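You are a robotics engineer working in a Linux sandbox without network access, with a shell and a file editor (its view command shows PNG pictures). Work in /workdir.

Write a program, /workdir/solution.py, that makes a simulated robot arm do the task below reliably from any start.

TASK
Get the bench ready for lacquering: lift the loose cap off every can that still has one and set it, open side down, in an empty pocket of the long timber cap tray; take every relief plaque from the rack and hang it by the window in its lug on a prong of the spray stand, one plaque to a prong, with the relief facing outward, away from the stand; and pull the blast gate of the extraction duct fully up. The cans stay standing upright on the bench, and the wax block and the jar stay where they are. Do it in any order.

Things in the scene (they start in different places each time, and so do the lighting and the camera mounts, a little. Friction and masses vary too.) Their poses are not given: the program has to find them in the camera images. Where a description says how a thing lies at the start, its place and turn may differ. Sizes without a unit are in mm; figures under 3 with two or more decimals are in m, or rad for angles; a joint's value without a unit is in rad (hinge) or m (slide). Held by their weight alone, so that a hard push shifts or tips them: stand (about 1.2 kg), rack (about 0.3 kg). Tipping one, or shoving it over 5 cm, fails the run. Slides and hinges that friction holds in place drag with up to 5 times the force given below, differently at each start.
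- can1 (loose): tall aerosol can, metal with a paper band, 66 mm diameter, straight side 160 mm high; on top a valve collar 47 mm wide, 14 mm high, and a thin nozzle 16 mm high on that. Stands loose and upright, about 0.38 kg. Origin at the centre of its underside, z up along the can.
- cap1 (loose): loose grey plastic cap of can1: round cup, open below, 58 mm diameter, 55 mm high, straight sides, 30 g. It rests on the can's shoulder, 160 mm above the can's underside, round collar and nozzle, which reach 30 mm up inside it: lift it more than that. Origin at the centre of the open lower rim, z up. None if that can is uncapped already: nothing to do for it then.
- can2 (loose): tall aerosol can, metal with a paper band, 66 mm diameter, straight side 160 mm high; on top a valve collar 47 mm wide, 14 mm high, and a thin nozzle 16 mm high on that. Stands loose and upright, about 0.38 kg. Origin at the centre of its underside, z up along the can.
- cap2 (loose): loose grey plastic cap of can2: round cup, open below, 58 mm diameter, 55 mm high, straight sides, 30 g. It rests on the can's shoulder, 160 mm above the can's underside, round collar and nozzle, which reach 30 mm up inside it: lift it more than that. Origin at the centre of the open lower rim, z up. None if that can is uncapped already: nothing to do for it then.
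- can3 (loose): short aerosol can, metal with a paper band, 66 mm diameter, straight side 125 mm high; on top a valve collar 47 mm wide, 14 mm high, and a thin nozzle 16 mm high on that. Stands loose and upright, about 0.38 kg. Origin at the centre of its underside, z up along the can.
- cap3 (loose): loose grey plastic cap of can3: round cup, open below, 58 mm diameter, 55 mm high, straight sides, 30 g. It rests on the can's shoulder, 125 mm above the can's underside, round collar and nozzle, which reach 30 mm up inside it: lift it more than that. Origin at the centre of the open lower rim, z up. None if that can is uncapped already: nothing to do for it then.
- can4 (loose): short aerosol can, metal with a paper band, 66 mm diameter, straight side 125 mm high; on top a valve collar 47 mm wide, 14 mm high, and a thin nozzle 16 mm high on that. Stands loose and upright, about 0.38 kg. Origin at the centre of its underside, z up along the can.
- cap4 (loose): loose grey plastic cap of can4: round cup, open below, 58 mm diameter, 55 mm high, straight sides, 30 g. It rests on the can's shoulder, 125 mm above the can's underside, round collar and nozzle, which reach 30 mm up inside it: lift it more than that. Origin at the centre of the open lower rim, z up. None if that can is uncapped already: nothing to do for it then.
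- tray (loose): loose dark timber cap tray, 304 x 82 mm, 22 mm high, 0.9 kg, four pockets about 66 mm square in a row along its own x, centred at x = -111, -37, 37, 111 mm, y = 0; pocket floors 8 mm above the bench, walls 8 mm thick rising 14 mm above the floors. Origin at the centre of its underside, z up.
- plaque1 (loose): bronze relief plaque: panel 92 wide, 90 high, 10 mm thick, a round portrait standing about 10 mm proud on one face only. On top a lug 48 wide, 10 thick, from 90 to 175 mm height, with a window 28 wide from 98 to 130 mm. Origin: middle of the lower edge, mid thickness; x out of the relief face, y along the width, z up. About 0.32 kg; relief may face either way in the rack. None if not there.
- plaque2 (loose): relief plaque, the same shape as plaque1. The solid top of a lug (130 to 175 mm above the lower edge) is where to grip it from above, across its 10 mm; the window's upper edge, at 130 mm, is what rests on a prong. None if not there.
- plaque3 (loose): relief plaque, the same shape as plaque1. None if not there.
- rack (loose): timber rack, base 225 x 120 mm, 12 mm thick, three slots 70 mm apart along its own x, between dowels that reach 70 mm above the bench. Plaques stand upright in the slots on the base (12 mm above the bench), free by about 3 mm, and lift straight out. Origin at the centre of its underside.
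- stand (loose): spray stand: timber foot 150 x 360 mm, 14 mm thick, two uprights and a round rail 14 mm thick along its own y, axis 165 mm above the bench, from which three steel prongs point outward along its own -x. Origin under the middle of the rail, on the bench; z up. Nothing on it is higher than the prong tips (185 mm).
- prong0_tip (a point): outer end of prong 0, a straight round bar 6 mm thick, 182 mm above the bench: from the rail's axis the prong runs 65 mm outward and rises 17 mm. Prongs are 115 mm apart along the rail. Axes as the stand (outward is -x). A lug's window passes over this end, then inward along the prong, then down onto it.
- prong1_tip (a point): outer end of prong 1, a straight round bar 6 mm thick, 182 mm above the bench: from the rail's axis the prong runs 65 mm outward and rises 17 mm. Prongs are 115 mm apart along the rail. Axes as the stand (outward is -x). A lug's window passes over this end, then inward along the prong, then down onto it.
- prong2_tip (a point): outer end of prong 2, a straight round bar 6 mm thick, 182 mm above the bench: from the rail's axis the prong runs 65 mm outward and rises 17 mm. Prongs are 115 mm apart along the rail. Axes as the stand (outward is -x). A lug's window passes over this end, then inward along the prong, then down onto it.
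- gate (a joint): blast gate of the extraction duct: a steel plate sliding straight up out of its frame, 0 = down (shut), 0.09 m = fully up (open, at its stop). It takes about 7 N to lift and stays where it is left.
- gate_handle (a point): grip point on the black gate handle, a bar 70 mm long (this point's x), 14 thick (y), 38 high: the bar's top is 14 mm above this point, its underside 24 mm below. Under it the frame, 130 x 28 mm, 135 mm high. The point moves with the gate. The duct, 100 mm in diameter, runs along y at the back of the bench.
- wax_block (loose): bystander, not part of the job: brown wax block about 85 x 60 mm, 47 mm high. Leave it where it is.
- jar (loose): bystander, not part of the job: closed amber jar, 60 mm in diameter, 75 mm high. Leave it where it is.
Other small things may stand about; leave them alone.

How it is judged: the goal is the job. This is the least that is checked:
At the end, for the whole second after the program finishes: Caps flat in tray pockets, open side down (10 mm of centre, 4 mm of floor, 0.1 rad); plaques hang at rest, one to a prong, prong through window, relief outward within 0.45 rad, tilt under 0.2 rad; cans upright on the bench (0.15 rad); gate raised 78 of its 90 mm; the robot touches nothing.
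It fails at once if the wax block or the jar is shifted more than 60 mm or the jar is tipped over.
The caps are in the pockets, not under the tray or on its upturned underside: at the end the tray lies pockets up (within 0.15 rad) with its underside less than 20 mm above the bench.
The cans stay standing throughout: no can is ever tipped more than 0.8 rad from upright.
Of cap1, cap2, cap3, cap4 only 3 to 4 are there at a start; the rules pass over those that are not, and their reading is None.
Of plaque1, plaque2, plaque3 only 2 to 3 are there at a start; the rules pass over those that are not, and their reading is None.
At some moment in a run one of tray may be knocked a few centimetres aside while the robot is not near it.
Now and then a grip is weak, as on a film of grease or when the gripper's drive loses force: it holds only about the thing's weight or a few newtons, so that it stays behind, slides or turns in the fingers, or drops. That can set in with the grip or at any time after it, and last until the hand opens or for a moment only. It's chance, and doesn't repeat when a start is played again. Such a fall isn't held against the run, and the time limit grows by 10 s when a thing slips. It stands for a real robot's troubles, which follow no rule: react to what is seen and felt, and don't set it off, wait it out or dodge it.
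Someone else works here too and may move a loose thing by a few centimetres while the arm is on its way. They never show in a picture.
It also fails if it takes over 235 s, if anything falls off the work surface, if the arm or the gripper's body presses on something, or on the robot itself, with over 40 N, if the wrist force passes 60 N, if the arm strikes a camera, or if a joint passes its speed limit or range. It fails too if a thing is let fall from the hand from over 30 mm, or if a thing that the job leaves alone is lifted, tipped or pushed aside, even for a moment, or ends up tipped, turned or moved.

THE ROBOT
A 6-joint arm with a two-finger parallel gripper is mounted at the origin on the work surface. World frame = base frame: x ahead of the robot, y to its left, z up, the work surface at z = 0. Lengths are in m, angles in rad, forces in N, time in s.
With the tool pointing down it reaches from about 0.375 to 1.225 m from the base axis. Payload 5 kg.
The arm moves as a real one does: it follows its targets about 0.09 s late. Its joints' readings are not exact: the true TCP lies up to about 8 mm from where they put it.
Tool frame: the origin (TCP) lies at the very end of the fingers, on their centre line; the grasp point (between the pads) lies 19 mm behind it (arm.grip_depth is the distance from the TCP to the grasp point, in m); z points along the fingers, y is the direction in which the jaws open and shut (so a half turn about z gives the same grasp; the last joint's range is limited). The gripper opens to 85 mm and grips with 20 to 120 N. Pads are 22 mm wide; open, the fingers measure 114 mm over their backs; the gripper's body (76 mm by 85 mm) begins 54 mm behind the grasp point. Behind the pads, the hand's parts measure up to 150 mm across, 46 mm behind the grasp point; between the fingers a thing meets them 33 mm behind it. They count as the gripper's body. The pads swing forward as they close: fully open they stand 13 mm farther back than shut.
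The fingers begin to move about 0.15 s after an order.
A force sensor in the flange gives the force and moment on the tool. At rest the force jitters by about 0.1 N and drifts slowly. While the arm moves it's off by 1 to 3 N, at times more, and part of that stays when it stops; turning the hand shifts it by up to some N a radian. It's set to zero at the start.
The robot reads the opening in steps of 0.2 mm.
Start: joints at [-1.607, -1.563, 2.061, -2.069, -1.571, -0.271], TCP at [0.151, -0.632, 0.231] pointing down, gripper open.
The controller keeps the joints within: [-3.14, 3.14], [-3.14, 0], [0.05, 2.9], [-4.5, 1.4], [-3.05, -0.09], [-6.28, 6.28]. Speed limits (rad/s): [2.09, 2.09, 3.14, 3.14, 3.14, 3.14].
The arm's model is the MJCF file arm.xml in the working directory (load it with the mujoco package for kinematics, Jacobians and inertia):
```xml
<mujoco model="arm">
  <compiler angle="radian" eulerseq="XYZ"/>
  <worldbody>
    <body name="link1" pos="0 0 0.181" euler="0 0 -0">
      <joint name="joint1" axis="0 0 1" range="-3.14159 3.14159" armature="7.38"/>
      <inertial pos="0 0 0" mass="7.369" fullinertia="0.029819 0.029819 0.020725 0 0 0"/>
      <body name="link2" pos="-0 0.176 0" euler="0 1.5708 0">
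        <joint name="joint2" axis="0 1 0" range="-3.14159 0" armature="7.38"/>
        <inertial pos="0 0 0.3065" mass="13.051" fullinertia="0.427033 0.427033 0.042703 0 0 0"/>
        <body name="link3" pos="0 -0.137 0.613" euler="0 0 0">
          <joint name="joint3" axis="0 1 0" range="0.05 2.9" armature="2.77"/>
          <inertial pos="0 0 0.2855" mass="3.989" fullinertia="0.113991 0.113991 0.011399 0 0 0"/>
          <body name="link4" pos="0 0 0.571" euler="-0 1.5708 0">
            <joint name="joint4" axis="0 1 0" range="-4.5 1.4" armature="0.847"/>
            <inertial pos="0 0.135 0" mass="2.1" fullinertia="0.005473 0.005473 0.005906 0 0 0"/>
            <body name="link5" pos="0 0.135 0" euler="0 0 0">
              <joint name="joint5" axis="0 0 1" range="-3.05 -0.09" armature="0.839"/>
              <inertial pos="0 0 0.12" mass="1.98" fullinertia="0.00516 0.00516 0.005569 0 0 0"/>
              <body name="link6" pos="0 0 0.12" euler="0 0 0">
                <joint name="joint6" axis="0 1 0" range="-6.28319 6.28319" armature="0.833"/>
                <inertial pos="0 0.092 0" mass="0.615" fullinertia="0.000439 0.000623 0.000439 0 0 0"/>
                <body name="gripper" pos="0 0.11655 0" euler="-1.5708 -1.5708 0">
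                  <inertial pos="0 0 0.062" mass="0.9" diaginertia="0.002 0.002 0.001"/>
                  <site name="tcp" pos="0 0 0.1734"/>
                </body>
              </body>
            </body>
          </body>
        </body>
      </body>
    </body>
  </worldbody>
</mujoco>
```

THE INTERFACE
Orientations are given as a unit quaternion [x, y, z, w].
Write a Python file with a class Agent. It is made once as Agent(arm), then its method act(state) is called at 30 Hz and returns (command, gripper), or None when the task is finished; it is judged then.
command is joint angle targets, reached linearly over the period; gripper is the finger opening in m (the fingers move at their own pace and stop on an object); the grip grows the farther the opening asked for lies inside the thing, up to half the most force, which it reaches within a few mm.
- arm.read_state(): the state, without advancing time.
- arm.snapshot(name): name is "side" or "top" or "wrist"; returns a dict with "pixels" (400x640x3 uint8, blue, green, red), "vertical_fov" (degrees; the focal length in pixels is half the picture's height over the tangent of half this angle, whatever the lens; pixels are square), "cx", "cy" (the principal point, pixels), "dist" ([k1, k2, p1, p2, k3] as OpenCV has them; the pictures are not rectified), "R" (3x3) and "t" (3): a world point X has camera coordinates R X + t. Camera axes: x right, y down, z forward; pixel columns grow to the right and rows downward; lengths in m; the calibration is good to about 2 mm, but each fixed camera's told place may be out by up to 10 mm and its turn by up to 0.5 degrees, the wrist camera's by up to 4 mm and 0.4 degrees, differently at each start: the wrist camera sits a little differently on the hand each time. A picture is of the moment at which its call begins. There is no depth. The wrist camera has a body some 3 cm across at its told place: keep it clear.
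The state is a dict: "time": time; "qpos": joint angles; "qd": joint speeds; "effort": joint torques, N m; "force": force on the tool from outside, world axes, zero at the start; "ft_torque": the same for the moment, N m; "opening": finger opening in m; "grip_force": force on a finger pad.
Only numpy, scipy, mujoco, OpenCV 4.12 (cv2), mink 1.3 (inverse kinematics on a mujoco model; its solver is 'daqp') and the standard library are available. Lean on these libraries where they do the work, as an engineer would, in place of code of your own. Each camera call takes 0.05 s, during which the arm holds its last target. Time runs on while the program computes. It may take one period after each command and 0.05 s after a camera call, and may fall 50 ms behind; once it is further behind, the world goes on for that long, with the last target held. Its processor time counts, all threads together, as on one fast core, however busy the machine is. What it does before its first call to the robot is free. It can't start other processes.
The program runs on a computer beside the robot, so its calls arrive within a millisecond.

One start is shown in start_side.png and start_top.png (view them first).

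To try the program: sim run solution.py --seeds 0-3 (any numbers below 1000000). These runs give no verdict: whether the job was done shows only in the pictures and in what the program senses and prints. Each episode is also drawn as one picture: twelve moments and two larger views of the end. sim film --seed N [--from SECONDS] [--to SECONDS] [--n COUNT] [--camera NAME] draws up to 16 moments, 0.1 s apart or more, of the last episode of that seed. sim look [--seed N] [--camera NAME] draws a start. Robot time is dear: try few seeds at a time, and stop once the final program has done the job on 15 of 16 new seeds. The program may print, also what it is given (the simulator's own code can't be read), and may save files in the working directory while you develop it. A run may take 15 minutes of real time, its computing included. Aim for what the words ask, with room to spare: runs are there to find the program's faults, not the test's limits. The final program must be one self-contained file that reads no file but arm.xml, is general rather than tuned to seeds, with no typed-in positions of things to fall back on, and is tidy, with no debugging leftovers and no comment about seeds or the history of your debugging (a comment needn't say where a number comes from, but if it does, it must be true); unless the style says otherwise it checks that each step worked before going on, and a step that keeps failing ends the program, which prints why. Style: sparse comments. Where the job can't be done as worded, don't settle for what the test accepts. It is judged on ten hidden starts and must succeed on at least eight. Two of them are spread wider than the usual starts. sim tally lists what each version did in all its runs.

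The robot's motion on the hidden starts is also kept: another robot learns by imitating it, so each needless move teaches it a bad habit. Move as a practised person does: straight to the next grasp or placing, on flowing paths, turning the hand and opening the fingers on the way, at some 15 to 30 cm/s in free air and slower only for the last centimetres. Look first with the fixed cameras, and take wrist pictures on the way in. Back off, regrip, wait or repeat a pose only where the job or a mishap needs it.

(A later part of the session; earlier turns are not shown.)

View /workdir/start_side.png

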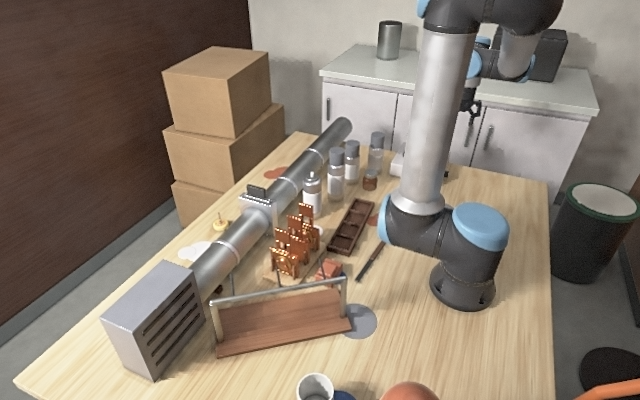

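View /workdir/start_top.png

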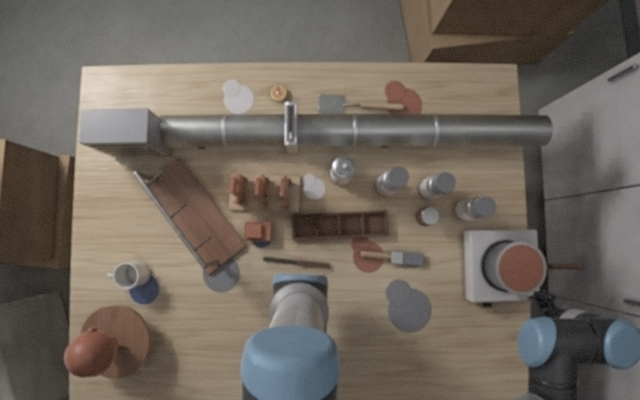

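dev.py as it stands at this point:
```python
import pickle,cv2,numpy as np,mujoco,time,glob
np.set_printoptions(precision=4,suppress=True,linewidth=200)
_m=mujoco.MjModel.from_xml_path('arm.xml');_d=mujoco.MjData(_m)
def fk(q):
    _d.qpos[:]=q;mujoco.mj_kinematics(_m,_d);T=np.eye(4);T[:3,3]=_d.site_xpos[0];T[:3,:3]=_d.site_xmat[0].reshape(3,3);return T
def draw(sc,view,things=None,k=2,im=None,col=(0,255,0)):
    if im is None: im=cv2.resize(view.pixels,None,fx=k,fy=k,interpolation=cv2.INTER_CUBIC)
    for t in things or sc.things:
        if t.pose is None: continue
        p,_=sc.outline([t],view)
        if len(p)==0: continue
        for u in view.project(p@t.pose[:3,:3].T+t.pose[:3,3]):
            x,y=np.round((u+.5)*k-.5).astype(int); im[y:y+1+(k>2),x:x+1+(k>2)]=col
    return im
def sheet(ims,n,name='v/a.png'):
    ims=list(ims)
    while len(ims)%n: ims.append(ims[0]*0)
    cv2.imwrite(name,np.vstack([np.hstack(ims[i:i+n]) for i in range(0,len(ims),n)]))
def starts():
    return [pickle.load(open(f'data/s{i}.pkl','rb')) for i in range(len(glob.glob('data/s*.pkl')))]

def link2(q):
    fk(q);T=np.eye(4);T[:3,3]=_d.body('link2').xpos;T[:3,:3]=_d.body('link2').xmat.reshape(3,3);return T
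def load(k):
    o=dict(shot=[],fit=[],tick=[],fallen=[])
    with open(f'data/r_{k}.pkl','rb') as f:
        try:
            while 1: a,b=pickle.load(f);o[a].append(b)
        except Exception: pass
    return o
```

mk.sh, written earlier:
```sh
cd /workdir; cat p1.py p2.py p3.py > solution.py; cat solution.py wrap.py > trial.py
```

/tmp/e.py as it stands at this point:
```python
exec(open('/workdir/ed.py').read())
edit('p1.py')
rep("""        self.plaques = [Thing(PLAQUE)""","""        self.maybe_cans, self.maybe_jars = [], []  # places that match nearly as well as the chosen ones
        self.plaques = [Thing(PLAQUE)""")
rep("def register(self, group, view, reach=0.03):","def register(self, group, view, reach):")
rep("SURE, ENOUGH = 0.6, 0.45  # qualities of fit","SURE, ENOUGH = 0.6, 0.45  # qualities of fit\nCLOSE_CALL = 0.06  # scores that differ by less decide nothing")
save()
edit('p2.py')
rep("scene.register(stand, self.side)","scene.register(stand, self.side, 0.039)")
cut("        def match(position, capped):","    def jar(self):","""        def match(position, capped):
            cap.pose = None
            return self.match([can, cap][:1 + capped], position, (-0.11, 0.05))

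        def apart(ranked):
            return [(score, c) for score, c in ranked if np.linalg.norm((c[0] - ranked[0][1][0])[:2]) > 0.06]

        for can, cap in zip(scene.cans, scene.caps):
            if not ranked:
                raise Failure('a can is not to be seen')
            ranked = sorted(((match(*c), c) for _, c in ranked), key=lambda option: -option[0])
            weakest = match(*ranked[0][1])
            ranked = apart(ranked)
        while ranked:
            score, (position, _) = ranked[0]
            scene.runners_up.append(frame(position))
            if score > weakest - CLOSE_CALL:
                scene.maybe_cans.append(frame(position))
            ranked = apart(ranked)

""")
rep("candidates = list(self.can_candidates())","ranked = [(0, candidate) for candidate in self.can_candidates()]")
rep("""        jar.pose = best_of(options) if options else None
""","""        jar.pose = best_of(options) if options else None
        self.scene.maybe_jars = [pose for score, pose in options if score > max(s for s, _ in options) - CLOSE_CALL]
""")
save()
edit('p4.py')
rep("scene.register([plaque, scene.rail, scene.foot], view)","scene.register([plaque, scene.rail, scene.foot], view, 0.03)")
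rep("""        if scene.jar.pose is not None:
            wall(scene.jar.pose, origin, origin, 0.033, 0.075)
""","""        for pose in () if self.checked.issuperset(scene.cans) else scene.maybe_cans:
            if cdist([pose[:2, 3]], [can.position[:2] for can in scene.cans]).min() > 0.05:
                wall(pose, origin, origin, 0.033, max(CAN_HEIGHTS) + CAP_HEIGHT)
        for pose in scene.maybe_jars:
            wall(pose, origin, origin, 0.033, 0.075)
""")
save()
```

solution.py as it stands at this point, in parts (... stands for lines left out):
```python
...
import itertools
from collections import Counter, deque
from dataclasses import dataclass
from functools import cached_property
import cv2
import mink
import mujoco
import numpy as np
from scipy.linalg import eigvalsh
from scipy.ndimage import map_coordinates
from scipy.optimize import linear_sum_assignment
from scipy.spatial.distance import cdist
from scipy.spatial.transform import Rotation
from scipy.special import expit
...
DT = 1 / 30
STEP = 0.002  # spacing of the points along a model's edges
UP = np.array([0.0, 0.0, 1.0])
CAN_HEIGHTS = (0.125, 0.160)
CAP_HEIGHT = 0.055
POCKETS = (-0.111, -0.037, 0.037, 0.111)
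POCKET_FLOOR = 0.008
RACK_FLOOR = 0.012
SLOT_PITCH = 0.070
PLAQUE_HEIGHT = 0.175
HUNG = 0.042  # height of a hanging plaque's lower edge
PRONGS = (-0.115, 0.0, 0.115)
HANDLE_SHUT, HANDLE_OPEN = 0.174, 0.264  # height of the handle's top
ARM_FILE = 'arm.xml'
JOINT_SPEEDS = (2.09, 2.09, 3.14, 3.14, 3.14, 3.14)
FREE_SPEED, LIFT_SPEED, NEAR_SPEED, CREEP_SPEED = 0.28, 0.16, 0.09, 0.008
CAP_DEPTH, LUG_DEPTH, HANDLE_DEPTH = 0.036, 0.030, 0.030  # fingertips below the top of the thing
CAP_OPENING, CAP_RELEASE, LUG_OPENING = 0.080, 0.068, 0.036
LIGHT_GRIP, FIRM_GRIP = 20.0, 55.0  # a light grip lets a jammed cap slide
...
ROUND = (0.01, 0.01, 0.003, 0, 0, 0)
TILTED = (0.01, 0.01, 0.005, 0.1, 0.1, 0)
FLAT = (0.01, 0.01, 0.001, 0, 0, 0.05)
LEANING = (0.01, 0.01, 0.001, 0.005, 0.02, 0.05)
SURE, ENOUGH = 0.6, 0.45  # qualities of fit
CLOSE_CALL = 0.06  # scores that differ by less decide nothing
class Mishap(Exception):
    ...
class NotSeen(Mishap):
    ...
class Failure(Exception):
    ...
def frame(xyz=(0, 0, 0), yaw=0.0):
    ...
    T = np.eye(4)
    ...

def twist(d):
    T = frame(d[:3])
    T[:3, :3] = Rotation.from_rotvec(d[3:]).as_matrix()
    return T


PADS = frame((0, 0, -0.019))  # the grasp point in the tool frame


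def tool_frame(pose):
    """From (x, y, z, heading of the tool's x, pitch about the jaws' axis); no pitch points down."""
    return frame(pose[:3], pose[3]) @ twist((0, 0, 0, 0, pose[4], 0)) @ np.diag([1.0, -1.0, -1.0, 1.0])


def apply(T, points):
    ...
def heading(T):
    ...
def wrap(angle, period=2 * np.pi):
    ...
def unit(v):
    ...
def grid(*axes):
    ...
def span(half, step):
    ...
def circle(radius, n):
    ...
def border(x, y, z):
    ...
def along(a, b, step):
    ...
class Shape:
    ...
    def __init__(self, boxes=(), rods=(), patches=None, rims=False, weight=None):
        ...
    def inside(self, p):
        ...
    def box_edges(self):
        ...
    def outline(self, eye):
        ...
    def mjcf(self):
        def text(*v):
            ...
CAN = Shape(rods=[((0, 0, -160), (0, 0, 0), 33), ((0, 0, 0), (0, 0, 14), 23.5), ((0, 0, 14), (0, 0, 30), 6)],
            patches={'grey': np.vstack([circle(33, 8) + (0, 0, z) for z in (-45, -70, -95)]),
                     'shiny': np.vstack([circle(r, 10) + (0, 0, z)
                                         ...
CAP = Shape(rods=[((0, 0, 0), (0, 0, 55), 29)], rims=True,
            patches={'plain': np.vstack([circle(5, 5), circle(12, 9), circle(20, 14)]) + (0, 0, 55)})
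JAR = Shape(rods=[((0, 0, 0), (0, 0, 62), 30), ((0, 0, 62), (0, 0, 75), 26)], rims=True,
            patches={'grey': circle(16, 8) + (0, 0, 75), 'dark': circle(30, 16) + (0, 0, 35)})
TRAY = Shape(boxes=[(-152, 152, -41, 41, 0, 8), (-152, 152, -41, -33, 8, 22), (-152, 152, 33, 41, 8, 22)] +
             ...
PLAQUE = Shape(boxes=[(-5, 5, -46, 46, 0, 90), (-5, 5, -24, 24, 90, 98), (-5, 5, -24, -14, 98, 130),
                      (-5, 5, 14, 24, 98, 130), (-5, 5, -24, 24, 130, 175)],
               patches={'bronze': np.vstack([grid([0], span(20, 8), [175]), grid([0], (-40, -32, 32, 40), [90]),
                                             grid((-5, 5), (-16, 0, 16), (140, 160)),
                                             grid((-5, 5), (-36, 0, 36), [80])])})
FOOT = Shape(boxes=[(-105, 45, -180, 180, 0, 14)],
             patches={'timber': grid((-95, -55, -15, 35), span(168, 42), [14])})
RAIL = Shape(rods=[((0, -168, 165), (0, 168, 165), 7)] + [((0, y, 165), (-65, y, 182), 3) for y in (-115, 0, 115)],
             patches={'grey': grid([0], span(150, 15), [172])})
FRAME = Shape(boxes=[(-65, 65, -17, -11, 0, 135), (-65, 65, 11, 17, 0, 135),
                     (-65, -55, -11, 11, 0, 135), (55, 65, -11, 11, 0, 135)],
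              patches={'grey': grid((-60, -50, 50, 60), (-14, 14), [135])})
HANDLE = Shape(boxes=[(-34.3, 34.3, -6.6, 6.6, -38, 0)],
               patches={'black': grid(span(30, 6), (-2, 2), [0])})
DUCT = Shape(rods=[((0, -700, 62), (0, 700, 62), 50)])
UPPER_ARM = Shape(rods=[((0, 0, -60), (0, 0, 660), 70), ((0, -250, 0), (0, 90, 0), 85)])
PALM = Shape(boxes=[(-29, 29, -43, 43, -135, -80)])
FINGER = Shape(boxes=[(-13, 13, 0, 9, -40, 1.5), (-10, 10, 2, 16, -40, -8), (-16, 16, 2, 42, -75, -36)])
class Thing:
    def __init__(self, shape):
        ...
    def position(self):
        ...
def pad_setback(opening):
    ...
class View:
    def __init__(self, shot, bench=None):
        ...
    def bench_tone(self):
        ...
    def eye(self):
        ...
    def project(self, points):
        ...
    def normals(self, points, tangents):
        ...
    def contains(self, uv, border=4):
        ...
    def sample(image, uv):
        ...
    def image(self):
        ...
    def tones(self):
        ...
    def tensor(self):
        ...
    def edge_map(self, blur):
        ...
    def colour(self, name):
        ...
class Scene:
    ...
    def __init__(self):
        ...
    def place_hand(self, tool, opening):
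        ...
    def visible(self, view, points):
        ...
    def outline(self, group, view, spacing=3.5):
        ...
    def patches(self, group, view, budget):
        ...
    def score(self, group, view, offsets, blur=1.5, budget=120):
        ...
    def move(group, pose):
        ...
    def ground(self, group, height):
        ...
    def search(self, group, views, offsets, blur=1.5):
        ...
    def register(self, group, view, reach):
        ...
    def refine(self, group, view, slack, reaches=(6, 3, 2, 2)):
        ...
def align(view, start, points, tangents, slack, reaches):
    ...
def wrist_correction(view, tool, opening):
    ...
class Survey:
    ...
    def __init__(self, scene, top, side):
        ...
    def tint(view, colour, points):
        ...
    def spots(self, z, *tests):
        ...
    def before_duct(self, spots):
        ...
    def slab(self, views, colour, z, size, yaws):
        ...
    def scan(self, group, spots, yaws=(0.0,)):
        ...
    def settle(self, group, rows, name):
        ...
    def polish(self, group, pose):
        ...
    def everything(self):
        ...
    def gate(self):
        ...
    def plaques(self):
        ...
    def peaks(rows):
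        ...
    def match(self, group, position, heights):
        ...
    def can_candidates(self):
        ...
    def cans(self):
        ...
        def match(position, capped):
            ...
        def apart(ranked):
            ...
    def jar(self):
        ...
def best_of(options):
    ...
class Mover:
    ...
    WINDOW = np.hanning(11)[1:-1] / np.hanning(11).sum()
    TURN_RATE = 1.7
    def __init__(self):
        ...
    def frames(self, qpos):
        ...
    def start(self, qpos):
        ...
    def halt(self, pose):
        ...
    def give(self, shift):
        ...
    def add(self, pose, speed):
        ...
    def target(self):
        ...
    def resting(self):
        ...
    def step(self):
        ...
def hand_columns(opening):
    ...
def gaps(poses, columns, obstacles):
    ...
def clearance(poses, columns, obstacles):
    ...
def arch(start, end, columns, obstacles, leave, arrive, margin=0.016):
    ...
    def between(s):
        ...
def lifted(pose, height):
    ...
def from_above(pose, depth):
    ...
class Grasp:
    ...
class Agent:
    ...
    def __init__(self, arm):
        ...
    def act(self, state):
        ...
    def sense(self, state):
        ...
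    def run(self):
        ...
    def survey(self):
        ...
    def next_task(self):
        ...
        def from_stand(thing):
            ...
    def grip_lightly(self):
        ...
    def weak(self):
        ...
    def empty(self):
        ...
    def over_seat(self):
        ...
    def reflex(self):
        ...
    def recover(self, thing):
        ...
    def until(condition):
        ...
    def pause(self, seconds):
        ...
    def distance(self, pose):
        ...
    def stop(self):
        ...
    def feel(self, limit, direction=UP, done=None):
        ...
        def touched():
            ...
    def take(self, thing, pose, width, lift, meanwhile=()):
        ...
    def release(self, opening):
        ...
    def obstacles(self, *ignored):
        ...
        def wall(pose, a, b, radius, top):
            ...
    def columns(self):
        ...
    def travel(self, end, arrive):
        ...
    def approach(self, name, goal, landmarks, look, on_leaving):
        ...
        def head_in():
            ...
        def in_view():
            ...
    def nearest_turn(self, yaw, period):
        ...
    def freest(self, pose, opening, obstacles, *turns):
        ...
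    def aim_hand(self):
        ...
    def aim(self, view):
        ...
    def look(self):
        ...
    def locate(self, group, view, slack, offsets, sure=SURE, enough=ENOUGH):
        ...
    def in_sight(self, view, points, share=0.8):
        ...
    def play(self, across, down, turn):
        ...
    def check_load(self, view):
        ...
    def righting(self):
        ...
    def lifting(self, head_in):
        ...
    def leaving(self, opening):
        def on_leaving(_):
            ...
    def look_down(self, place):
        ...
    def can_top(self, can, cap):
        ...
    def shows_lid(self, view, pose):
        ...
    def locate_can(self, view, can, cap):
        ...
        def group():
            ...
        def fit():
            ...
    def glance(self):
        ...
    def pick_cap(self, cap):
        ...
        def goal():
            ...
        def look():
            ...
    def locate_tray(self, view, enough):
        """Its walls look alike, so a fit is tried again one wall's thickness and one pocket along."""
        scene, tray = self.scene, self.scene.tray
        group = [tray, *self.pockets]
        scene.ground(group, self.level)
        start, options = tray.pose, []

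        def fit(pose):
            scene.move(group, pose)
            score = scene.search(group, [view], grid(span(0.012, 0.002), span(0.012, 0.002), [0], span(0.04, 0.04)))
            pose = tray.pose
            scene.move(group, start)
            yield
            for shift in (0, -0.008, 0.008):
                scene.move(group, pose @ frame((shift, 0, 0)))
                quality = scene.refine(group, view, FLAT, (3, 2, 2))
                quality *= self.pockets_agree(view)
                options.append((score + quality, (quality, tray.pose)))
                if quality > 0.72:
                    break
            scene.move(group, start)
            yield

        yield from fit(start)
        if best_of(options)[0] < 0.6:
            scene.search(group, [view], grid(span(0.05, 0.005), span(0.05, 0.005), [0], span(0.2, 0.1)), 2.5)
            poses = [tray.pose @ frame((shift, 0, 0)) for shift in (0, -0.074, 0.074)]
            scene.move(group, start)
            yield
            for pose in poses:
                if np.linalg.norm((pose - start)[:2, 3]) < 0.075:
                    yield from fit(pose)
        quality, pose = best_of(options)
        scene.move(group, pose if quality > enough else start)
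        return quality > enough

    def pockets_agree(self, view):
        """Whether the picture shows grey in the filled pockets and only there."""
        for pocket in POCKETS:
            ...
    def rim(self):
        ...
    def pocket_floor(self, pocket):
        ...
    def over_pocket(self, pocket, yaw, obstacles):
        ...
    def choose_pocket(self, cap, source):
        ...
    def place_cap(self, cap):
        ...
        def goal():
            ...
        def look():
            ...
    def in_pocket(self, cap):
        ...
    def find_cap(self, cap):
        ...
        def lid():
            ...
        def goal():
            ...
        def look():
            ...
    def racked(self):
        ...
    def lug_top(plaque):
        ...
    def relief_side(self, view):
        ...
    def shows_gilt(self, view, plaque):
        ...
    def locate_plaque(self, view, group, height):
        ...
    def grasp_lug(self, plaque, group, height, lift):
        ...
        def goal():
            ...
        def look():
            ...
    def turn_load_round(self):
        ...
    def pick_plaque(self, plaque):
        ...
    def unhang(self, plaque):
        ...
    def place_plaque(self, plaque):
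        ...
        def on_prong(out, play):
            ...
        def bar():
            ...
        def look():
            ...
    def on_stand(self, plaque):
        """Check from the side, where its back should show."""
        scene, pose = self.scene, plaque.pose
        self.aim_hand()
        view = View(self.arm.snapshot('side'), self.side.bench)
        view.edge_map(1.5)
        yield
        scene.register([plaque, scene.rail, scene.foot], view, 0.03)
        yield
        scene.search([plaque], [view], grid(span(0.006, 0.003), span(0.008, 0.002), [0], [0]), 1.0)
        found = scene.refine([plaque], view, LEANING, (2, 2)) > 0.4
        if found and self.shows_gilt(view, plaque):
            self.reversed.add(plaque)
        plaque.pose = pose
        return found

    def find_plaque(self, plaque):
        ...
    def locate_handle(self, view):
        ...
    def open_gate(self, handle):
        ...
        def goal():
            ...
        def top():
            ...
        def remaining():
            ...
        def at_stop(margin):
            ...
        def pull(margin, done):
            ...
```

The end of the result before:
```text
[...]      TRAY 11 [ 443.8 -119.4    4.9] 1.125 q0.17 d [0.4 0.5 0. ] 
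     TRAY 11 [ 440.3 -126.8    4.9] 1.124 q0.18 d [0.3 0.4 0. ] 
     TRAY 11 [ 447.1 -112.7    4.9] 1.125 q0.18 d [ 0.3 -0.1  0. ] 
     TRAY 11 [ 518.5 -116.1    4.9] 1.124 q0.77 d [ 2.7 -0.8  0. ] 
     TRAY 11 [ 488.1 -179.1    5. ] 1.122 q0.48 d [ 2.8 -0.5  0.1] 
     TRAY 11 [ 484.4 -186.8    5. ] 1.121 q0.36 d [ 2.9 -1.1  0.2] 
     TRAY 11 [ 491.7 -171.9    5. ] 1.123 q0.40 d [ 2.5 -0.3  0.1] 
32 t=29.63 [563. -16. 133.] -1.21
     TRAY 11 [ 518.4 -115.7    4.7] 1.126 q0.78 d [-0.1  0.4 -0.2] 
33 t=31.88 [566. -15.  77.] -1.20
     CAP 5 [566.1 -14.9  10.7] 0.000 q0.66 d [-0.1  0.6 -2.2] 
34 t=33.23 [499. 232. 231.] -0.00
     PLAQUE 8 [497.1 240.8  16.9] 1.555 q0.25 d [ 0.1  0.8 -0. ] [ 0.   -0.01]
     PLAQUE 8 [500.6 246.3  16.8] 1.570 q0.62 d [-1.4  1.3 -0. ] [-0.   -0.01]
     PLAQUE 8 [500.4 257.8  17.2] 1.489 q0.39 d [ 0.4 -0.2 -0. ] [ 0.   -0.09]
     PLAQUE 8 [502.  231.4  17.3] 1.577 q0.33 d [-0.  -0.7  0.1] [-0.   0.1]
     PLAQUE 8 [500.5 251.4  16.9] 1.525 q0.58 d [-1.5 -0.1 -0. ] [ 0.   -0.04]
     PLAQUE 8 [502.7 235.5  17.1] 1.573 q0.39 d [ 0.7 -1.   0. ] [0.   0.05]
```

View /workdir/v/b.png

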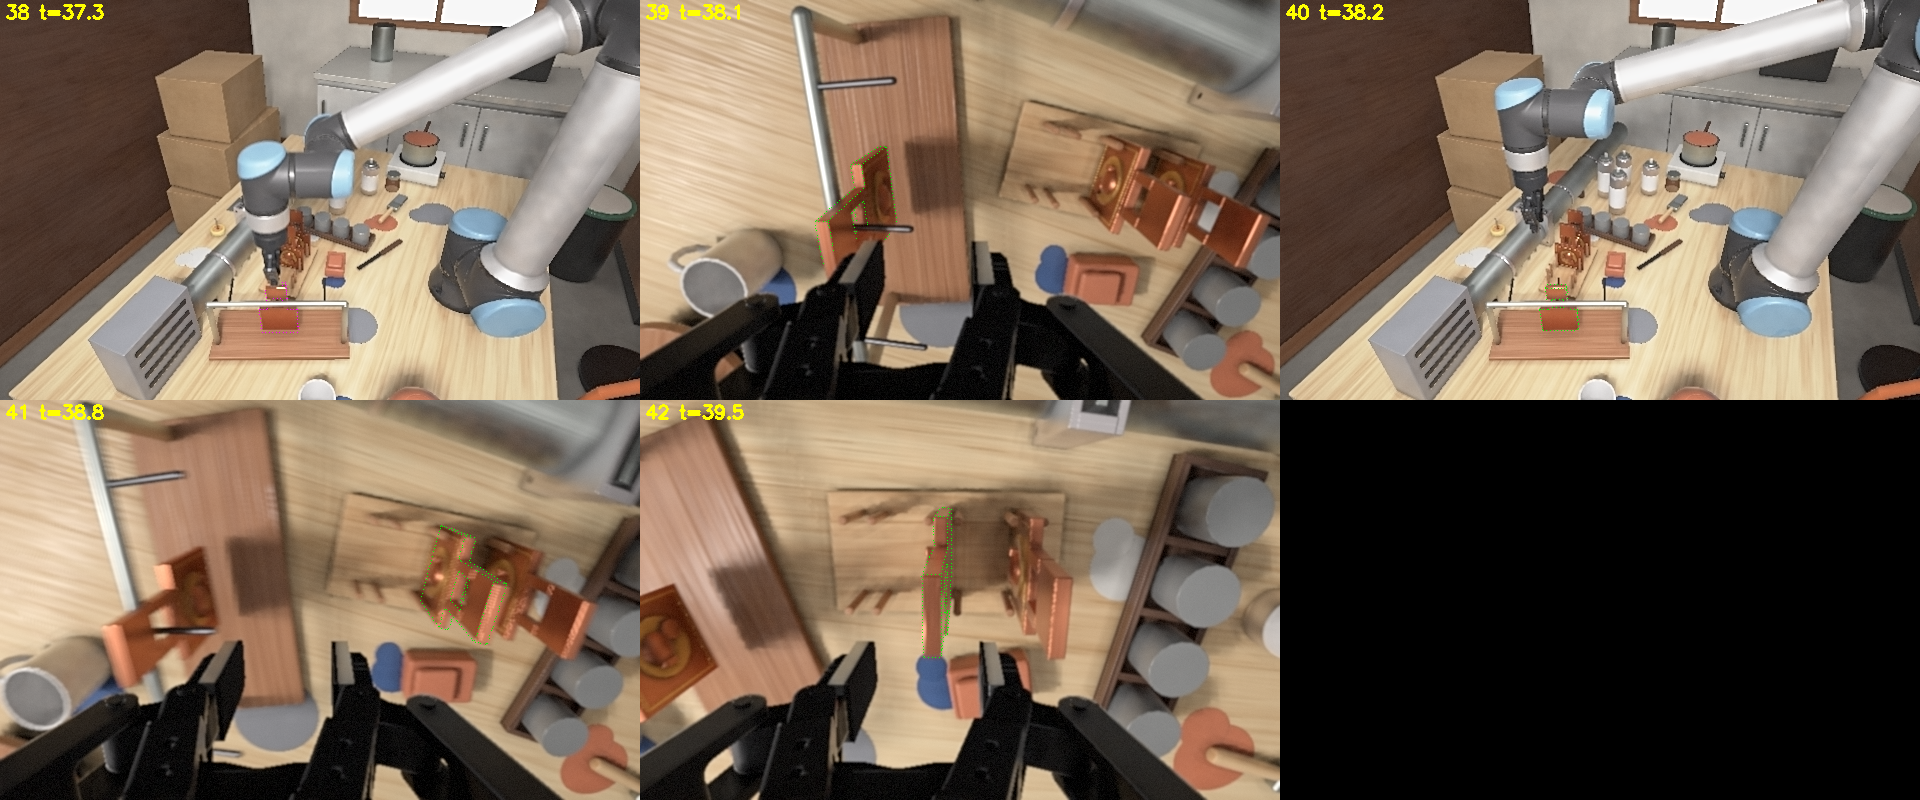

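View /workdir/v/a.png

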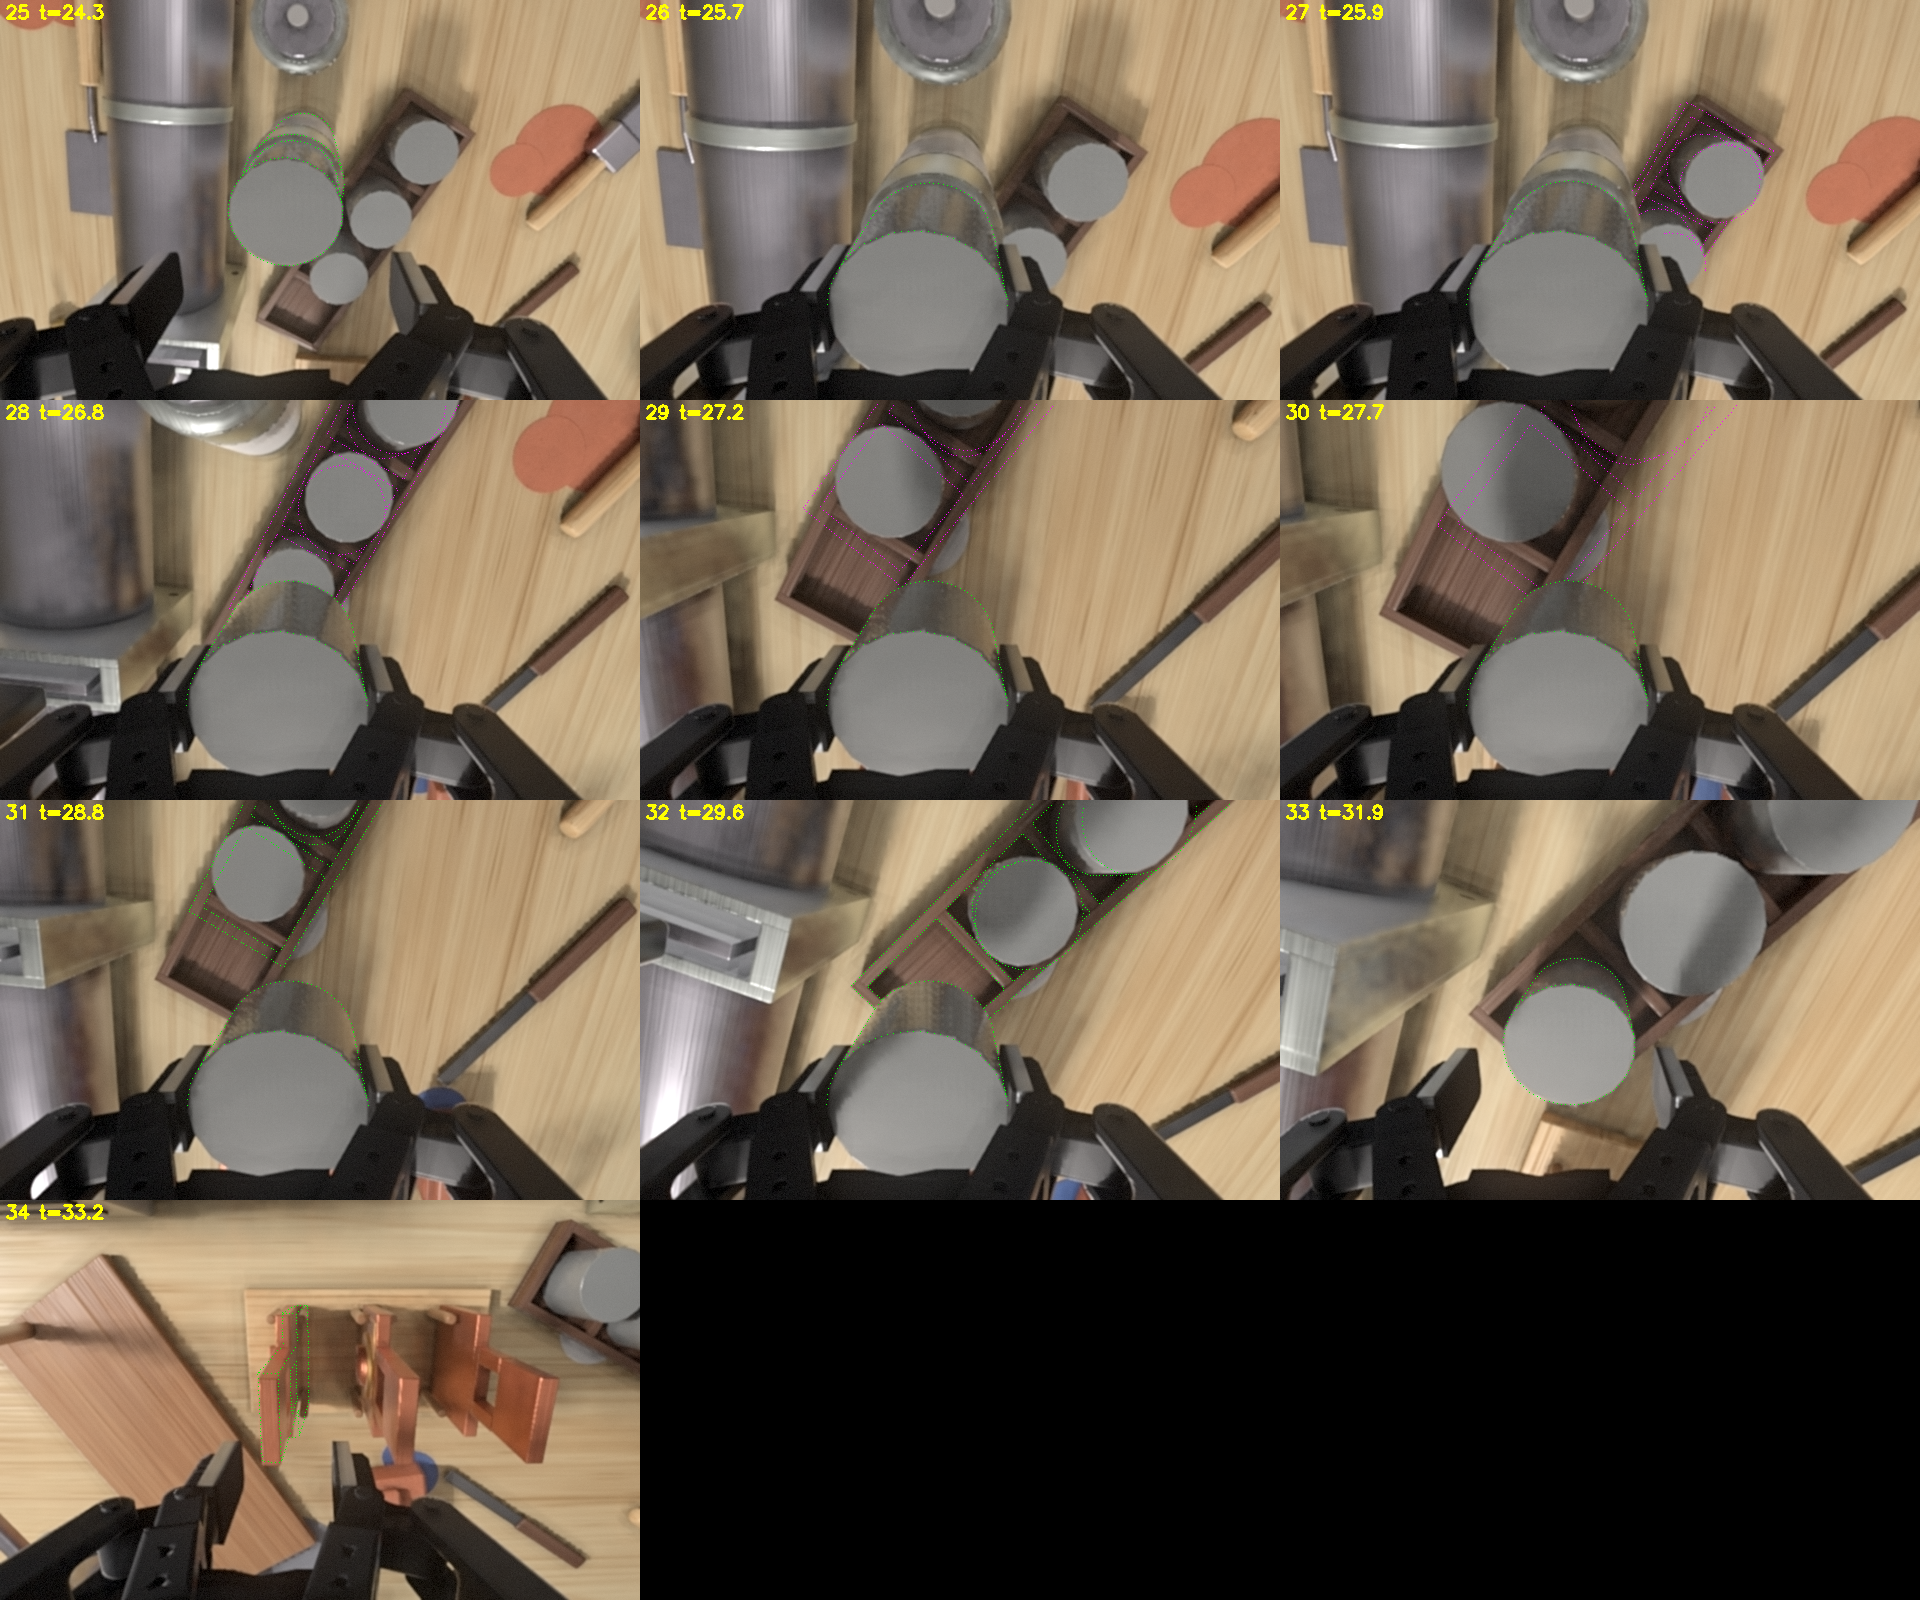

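```bash
cd /workdir && cat t24.py; cp solution.py old.py; cat > /tmp/e.py <<'EOF'
exec(open('/workdir/ed.py').read())
edit('p4.py')
cut("        yield from fit(start)\n","        quality, pose = best_of(options)\n        scene.move(group, pose if quality > enough","""        yield from fit(start)
        for reach, step, sure in ((0.05, 0.005, 0.6), (0.102, 0.006, 0.56)):
            if best_of(options)[0] < sure:
                scene.search(group, [view], grid(span(reach, step), span(reach, step), [0], span(0.2, 0.1)), 2.5)
                poses = [tray.pose @ frame((shift, 0, 0)) for shift in (0, -0.074, 0.074)]
                scene.move(group, start)
                yield
                for pose in poses:
                    if np.linalg.norm((pose - start)[:2, 3]) < reach + 0.025:
                        yield from fit(pose)
""")
rep("""        scene.search([plaque], [view], grid(span(0.006, 0.003), span(0.008, 0.002), [0], [0]), 1.0)
        found = scene.refine([plaque], view, LEANING, (2, 2)) > 0.4
""","""        for sway in (HANGING_LEAN, frame()):
            plaque.pose = pose @ sway
            scene.search([plaque], [view], grid(span(0.006, 0.003), span(0.008, 0.002), [0], [0]), 1.0)
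            if found := scene.refine([plaque], view, LEANING, (2, 2)) > 0.4:
                break
""")
save()
edit('p1.py')
rep("""  # the grasp point in the tool frame
""","""  # the grasp point in the tool frame
HANGING_LEAN = twist((0.005, 0, 0, 0, -0.07, 0))  # how a plaque settles on its sloping prong
""")
save()
EOF
python /tmp/e.py; sh mk.sh; cat > t38.py <<'EOF'
from dev import *
from solution import *
for k in 'a7a9 1166 a245 9fd4 8afc 058f a345 766f a75a 114e b651 6bc0 013a 0313 8171 c718 7c3f d8fc'.split():
    o=load(k);out=[]
    for f in o['fit']:
        if f['shot']>2 and o['shot'][f['shot']]['name']=='side':
            sc=Scene()
            for t,p in zip(sc.things,f['poses']): t.pose=p
            v=View(o['shot'][f['shot']]['shot'],f['bench']);v.extrinsic=f['ext'];pl=sc.things[f['i']];r=[]
            if abs(f['p0'][:2,2]).max()>.02: continue
            for sw in (frame(),HANGING_LEAN):
                pl.pose=f['p0']@sw;sc.search([pl],[v],grid(span(0.006, 0.003), span(0.008, 0.002), [0], [0]), 1.0);r.append(sc.refine([pl],v,LEANING,(2,2)))
                a=Agent.__new__(Agent);a.scene=sc;r.append(int(a.shows_gilt(v,pl)))
            out.append('%.2f%s/%.2f%s'%(r[0],'G'*r[1],r[2],'G'*r[3]))
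    print(k,*out)
EOF
python t38.py
```

```text
from dev import *
from solution import *
import sys
ag=Agent(None);sc=ag.scene;rng=np.random.default_rng(0)
def run(g):
    try:
        while 1: next(g)
    except StopIteration as e: return e.value
import solution
Q=[];bo=solution.best_of
def b2(o): r=bo(o);Q.append(r[0]);return r
solution.best_of=b2
for k in ('ec85d','e2480','e4edd','eb11b','ea584','ccad8'):
    o=load(k);F={f['shot']:f for f in o['fit'] if f['nm']=='CAP' and f['held'] and f['tool'] is not None};P=None
    for j,f in list(F.items())[:19]:
        v=View(o['shot'][j]['shot'],f['bench']);v.extrinsic=f['ext']
        for th,p in zip(sc.things,f['poses']): th.pose=p
        ag.level=.002;ag.pockets={}
        for c in sc.caps:
            c.loose=c.pose is not None and c.position[2]<.02 and c is not sc.things[f['i']]
            if c.loose:
                x=min(POCKETS,key=lambda x:np.linalg.norm(ag.pocket_floor(x)-c.position));ag.pockets[c]=x;c.pose=frame(ag.pocket_floor(x))
        g=[sc.tray,*ag.pockets]
        if P is not None: sc.move(g,P)
        P0=sc.tray.pose;vis=sc.visible(v,ag.rim()).mean();t=time.process_time()
        ok=run(ag.locate_tray(v,.55));t=time.process_time()-t;q=Q[-1];P=sc.tray.pose;e=[]
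        for n in range(4 if ok else 0):
            a=rng.uniform(0,7);sc.move(g,P@frame((.035*np.cos(a),.035*np.sin(a),0),rng.uniform(-.1,.1)));k2=run(ag.locate_tray(v,.55))
            e.append('%.0f'%(np.linalg.norm(sc.tray.position-P[:3,3])*1000) if k2 else '-')
        print(k,j,'z%.0f vis%.2f'%(f['tool'][2,3]*1000,vis),len(ag.pockets),'q%.2f'%q,((P-P0)[:2,3]*1000).round(0),'%.0fms'%(t*1000),*e)
a7a9 0.27/0.67 0.30/0.62 0.71/0.63
1166 0.65/0.73 0.72/0.69 0.78/0.89
a245 0.81/0.69 0.72/0.80
9fd4 0.55/0.69 0.63/0.66
8afc 0.65/0.73 0.61/0.71 0.63/0.69
058f 0.63/0.79 0.67/0.84 0.54/0.78
a345 0.75/0.55 0.81/0.67
766f 0.73/0.85 0.66/0.71 0.73/0.79
a75a 0.72/0.90 0.72/0.70
114e 0.69/0.71 0.54/0.66
b651 0.76/0.77 0.78/0.73 0.76/0.81
6bc0 0.59/0.65 0.58/0.56
013a 0.67/0.73 0.68/0.74
0313 0.68/0.75 0.64/0.84
8171 0.64/0.74 0.45/0.71
c718 0.56/0.79 0.71/0.71 0.66/0.73
7c3f 0.72G/0.74G 0.73/0.70 0.64/0.75
d8fc 0.59G/0.76G 0.77/0.84 0.58/0.78
```

```bash
cd /workdir && cat > t39.py <<'EOF'
from dev import *
import old,solution,collections
from multiprocessing import Pool
def run(g):
    try:
        while 1: next(g)
    except StopIteration as e: return e.value
def job(k):
    o=load(k);C=collections.Counter();bad=[]
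    S=collections.defaultdict(list)
    for f in o['fit']:
        if f['nm']=='TRAY' and f['tool'] is not None: S[f['shot']].append(f)
    for M in (old,solution):
        ag=M.Agent(None);sc=ag.scene;rng=np.random.default_rng(0)
        for j,fs in S.items():
            f=max(fs,key=lambda f:f['q'])
            if f['q']<.66: continue
            v=M.View(o['shot'][j]['shot'],f['bench']);v.extrinsic=f['ext']
            for th,p in zip(sc.things,f['poses']): th.pose=p;th.loose=False
            ag.level=sc.tray.position[2];ag.pockets={}
            for i in f['g'][1:]:
                c=sc.things[i];c.loose=True;ag.pockets[c]=min(M.POCKETS,key=lambda x:np.linalg.norm(ag.pocket_floor(x)-c.position))
            g=[sc.tray,*ag.pockets];P=sc.tray.pose
            for r in (0,.035,.035,.06,.06,.085,.085):
                a=rng.uniform(0,7);sc.move(g,P@M.frame((r*np.cos(a),r*np.sin(a),0),rng.uniform(-.1,.1)*(r>0)));ok=run(ag.locate_tray(v,.52))
                e=np.linalg.norm(sc.tray.position-P[:3,3]);res='miss' if not ok else 'ok' if e<.005 else 'wall' if e<.02 else 'pocket'
                C[M.__name__,r,res]+=1
                if res=='pocket' and M is solution: bad.append((k,j,r,len(ag.pockets),round(f['tool'][2,3],2)))
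    return C,bad
if __name__=='__main__':
    R=Pool(6).map(job,'a7a9 1166 a245 9fd4 8afc 058f a345 766f a75a 114e b651 013a'.split())
    C=sum((r[0] for r in R),collections.Counter())
    for k in sorted(C): print(k,C[k])
    print(sum((r[1] for r in R),[]))
EOF
time python t39.py
```

```text
('old', 0, 'ok') 88
('old', 0.035, 'miss') 12
('old', 0.035, 'ok') 161
('old', 0.035, 'pocket') 2
('old', 0.035, 'wall') 1
('old', 0.06, 'miss') 27
('old', 0.06, 'ok') 141
('old', 0.06, 'pocket') 5
('old', 0.06, 'wall') 3
('old', 0.085, 'miss') 133
('old', 0.085, 'ok') 8
('old', 0.085, 'pocket') 33
('old', 0.085, 'wall') 2
('solution', 0, 'ok') 88
('solution', 0.035, 'miss') 10
('solution', 0.035, 'ok') 163
('solution', 0.035, 'pocket') 2
('solution', 0.035, 'wall') 1
('solution', 0.06, 'miss') 11
('solution', 0.06, 'ok') 159
('solution', 0.06, 'pocket') 5
('solution', 0.06, 'wall') 1
('solution', 0.085, 'miss') 35
('solution', 0.085, 'ok') 103
('solution', 0.085, 'pocket') 36
('solution', 0.085, 'wall') 2
[('a7a9', 7, 0.085, 0, np.float64(0.11)), ('a7a9', 7, 0.085, 0, np.float64(0.11)), ('a7a9', 27, 0.085, 3, np.float64(0.19)), ('a7a9', 27, 0.085, 3, np.float64(0.19)), ('a7a9', 29, 0.085, 3, np.float64(0.13)), ('1166', 7, 0.085, 0, np.float64(0.19)), ('1166', 8, 0.085, 0, np.float64(0.11)), ('1166', 21, 0.085, 2, np.float64(0.22)), ('1166', 32, 0.06, 3, np.float64(0.13)), ('1166', 32, 0.085, 3, np.float64(0.13)), ('1166', 32, 0.085, 3, np.float64(0.13)), ('a245', 8, 0.085, 0, np.float64(0.11)), ('a245', 15, 0.085, 1, np.float64(0.14)), ('9fd4', 20, 0.085, 2, np.float64(0.19)), ('9fd4', 22, 0.085, 2, np.float64(0.13)), ('9fd4', 29, 0.085, 3, np.float64(0.13)), ('9fd4', 29, 0.085, 3, np.float64(0.13)), ('8afc', 13, 0.085, 1, np.float64(0.16)), ('8afc', 22, 0.06, 2, np.float64(0.12)), ('8afc', 22, 0.085, 2, np.float64(0.12)), ('058f', 8, 0.06, 0, np.float64(0.11)), ('058f', 14, 0.085, 1, np.float64(0.21)), ('058f', 22, 0.085, 2, np.float64(0.13)), ('a345', 15, 0.085, 1, np.float64(0.13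)), ('a345', 20, 0.085, 2, np.float64(0.15)), ('a345', 22, 0.06, 2, np.float64(0.13)), ('a345', 22, 0.085, 2, np.float64(0.13)), ('a345', 29, 0.085, 3, np.float64(0.13)), ('a75a', 14, 0.085, 1, np.float64(0.19)), ('a75a', 14, 0.085, 1, np.float64(0.19)), ('114e', 21, 0.085, 2, np.float64(0.17)), ('114e', 22, 0.085, 2, np.float64(0.13)), ('b651', 7, 0.035, 0, np.float64(0.14)), ('b651', 7, 0.035, 0, np.float64(0.14)), ('b651', 7, 0.085, 0, np.float64(0.14)), ('b651', 7, 0.085, 0, np.float64(0.14)), ('b651', 8, 0.06, 0, np.float64(0.11)), ('b651', 28, 0.085, 3, np.float64(0.21)), ('b651', 29, 0.085, 3, np.float64(0.13)), ('013a', 15, 0.085, 1, np.float64(0.14)), ('013a', 21, 0.085, 2, np.float64(0.2)), ('013a', 27, 0.085, 3, np.float64(0.15)), ('013a', 29, 0.085, 3, np.float64(0.14))]

real	0m47.496s
user	2m49.274s
sys	0m1.570s
```

```bash
cd /workdir && cp solution.py old.py && cat > /tmp/e.py <<'EOF'
exec(open('/workdir/ed.py').read())
edit('p4.py')
rep("((0.05, 0.005, 0.6), (0.102, 0.006, 0.56))","((0.05, 0.005, 0.7), (0.102, 0.006, 0.62))")
rep("< reach + 0.025:","< 0.11:")
save()
EOF
python /tmp/e.py; sh mk.sh; python t39.py | grep -v "^('old"
```

```text
('solution', 0, 'ok') 87
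('solution', 0, 'pocket') 1
('solution', 0.035, 'miss') 10
('solution', 0.035, 'ok') 163
('solution', 0.035, 'pocket') 2
('solution', 0.035, 'wall') 1
('solution', 0.06, 'miss') 11
('solution', 0.06, 'ok') 160
('solution', 0.06, 'pocket') 4
('solution', 0.06, 'wall') 1
('solution', 0.085, 'miss') 36
('solution', 0.085, 'ok') 129
('solution', 0.085, 'pocket') 9
('solution', 0.085, 'wall') 2
[('a7a9', 27, 0.085, 3, np.float64(0.19)), ('1166', 32, 0.06, 3, np.float64(0.13)), ('1166', 32, 0.085, 3, np.float64(0.13)), ('1166', 32, 0.085, 3, np.float64(0.13)), ('8afc', 22, 0.06, 2, np.float64(0.12)), ('8afc', 22, 0.085, 2, np.float64(0.12)), ('058f', 14, 0.085, 1, np.float64(0.21)), ('a345', 22, 0.06, 2, np.float64(0.13)), ('a75a', 14, 0.085, 1, np.float64(0.19)), ('a75a', 14, 0.085, 1, np.float64(0.19)), ('b651', 7, 0, 0, np.float64(0.14)), ('b651', 7, 0.035, 0, np.float64(0.14)), ('b651', 7, 0.035, 0, np.float64(0.14)), ('b651', 7, 0.085, 0, np.float64(0.14)), ('b651', 7, 0.085, 0, np.float64(0.14)), ('b651', 8, 0.06, 0, np.float64(0.11))]
```

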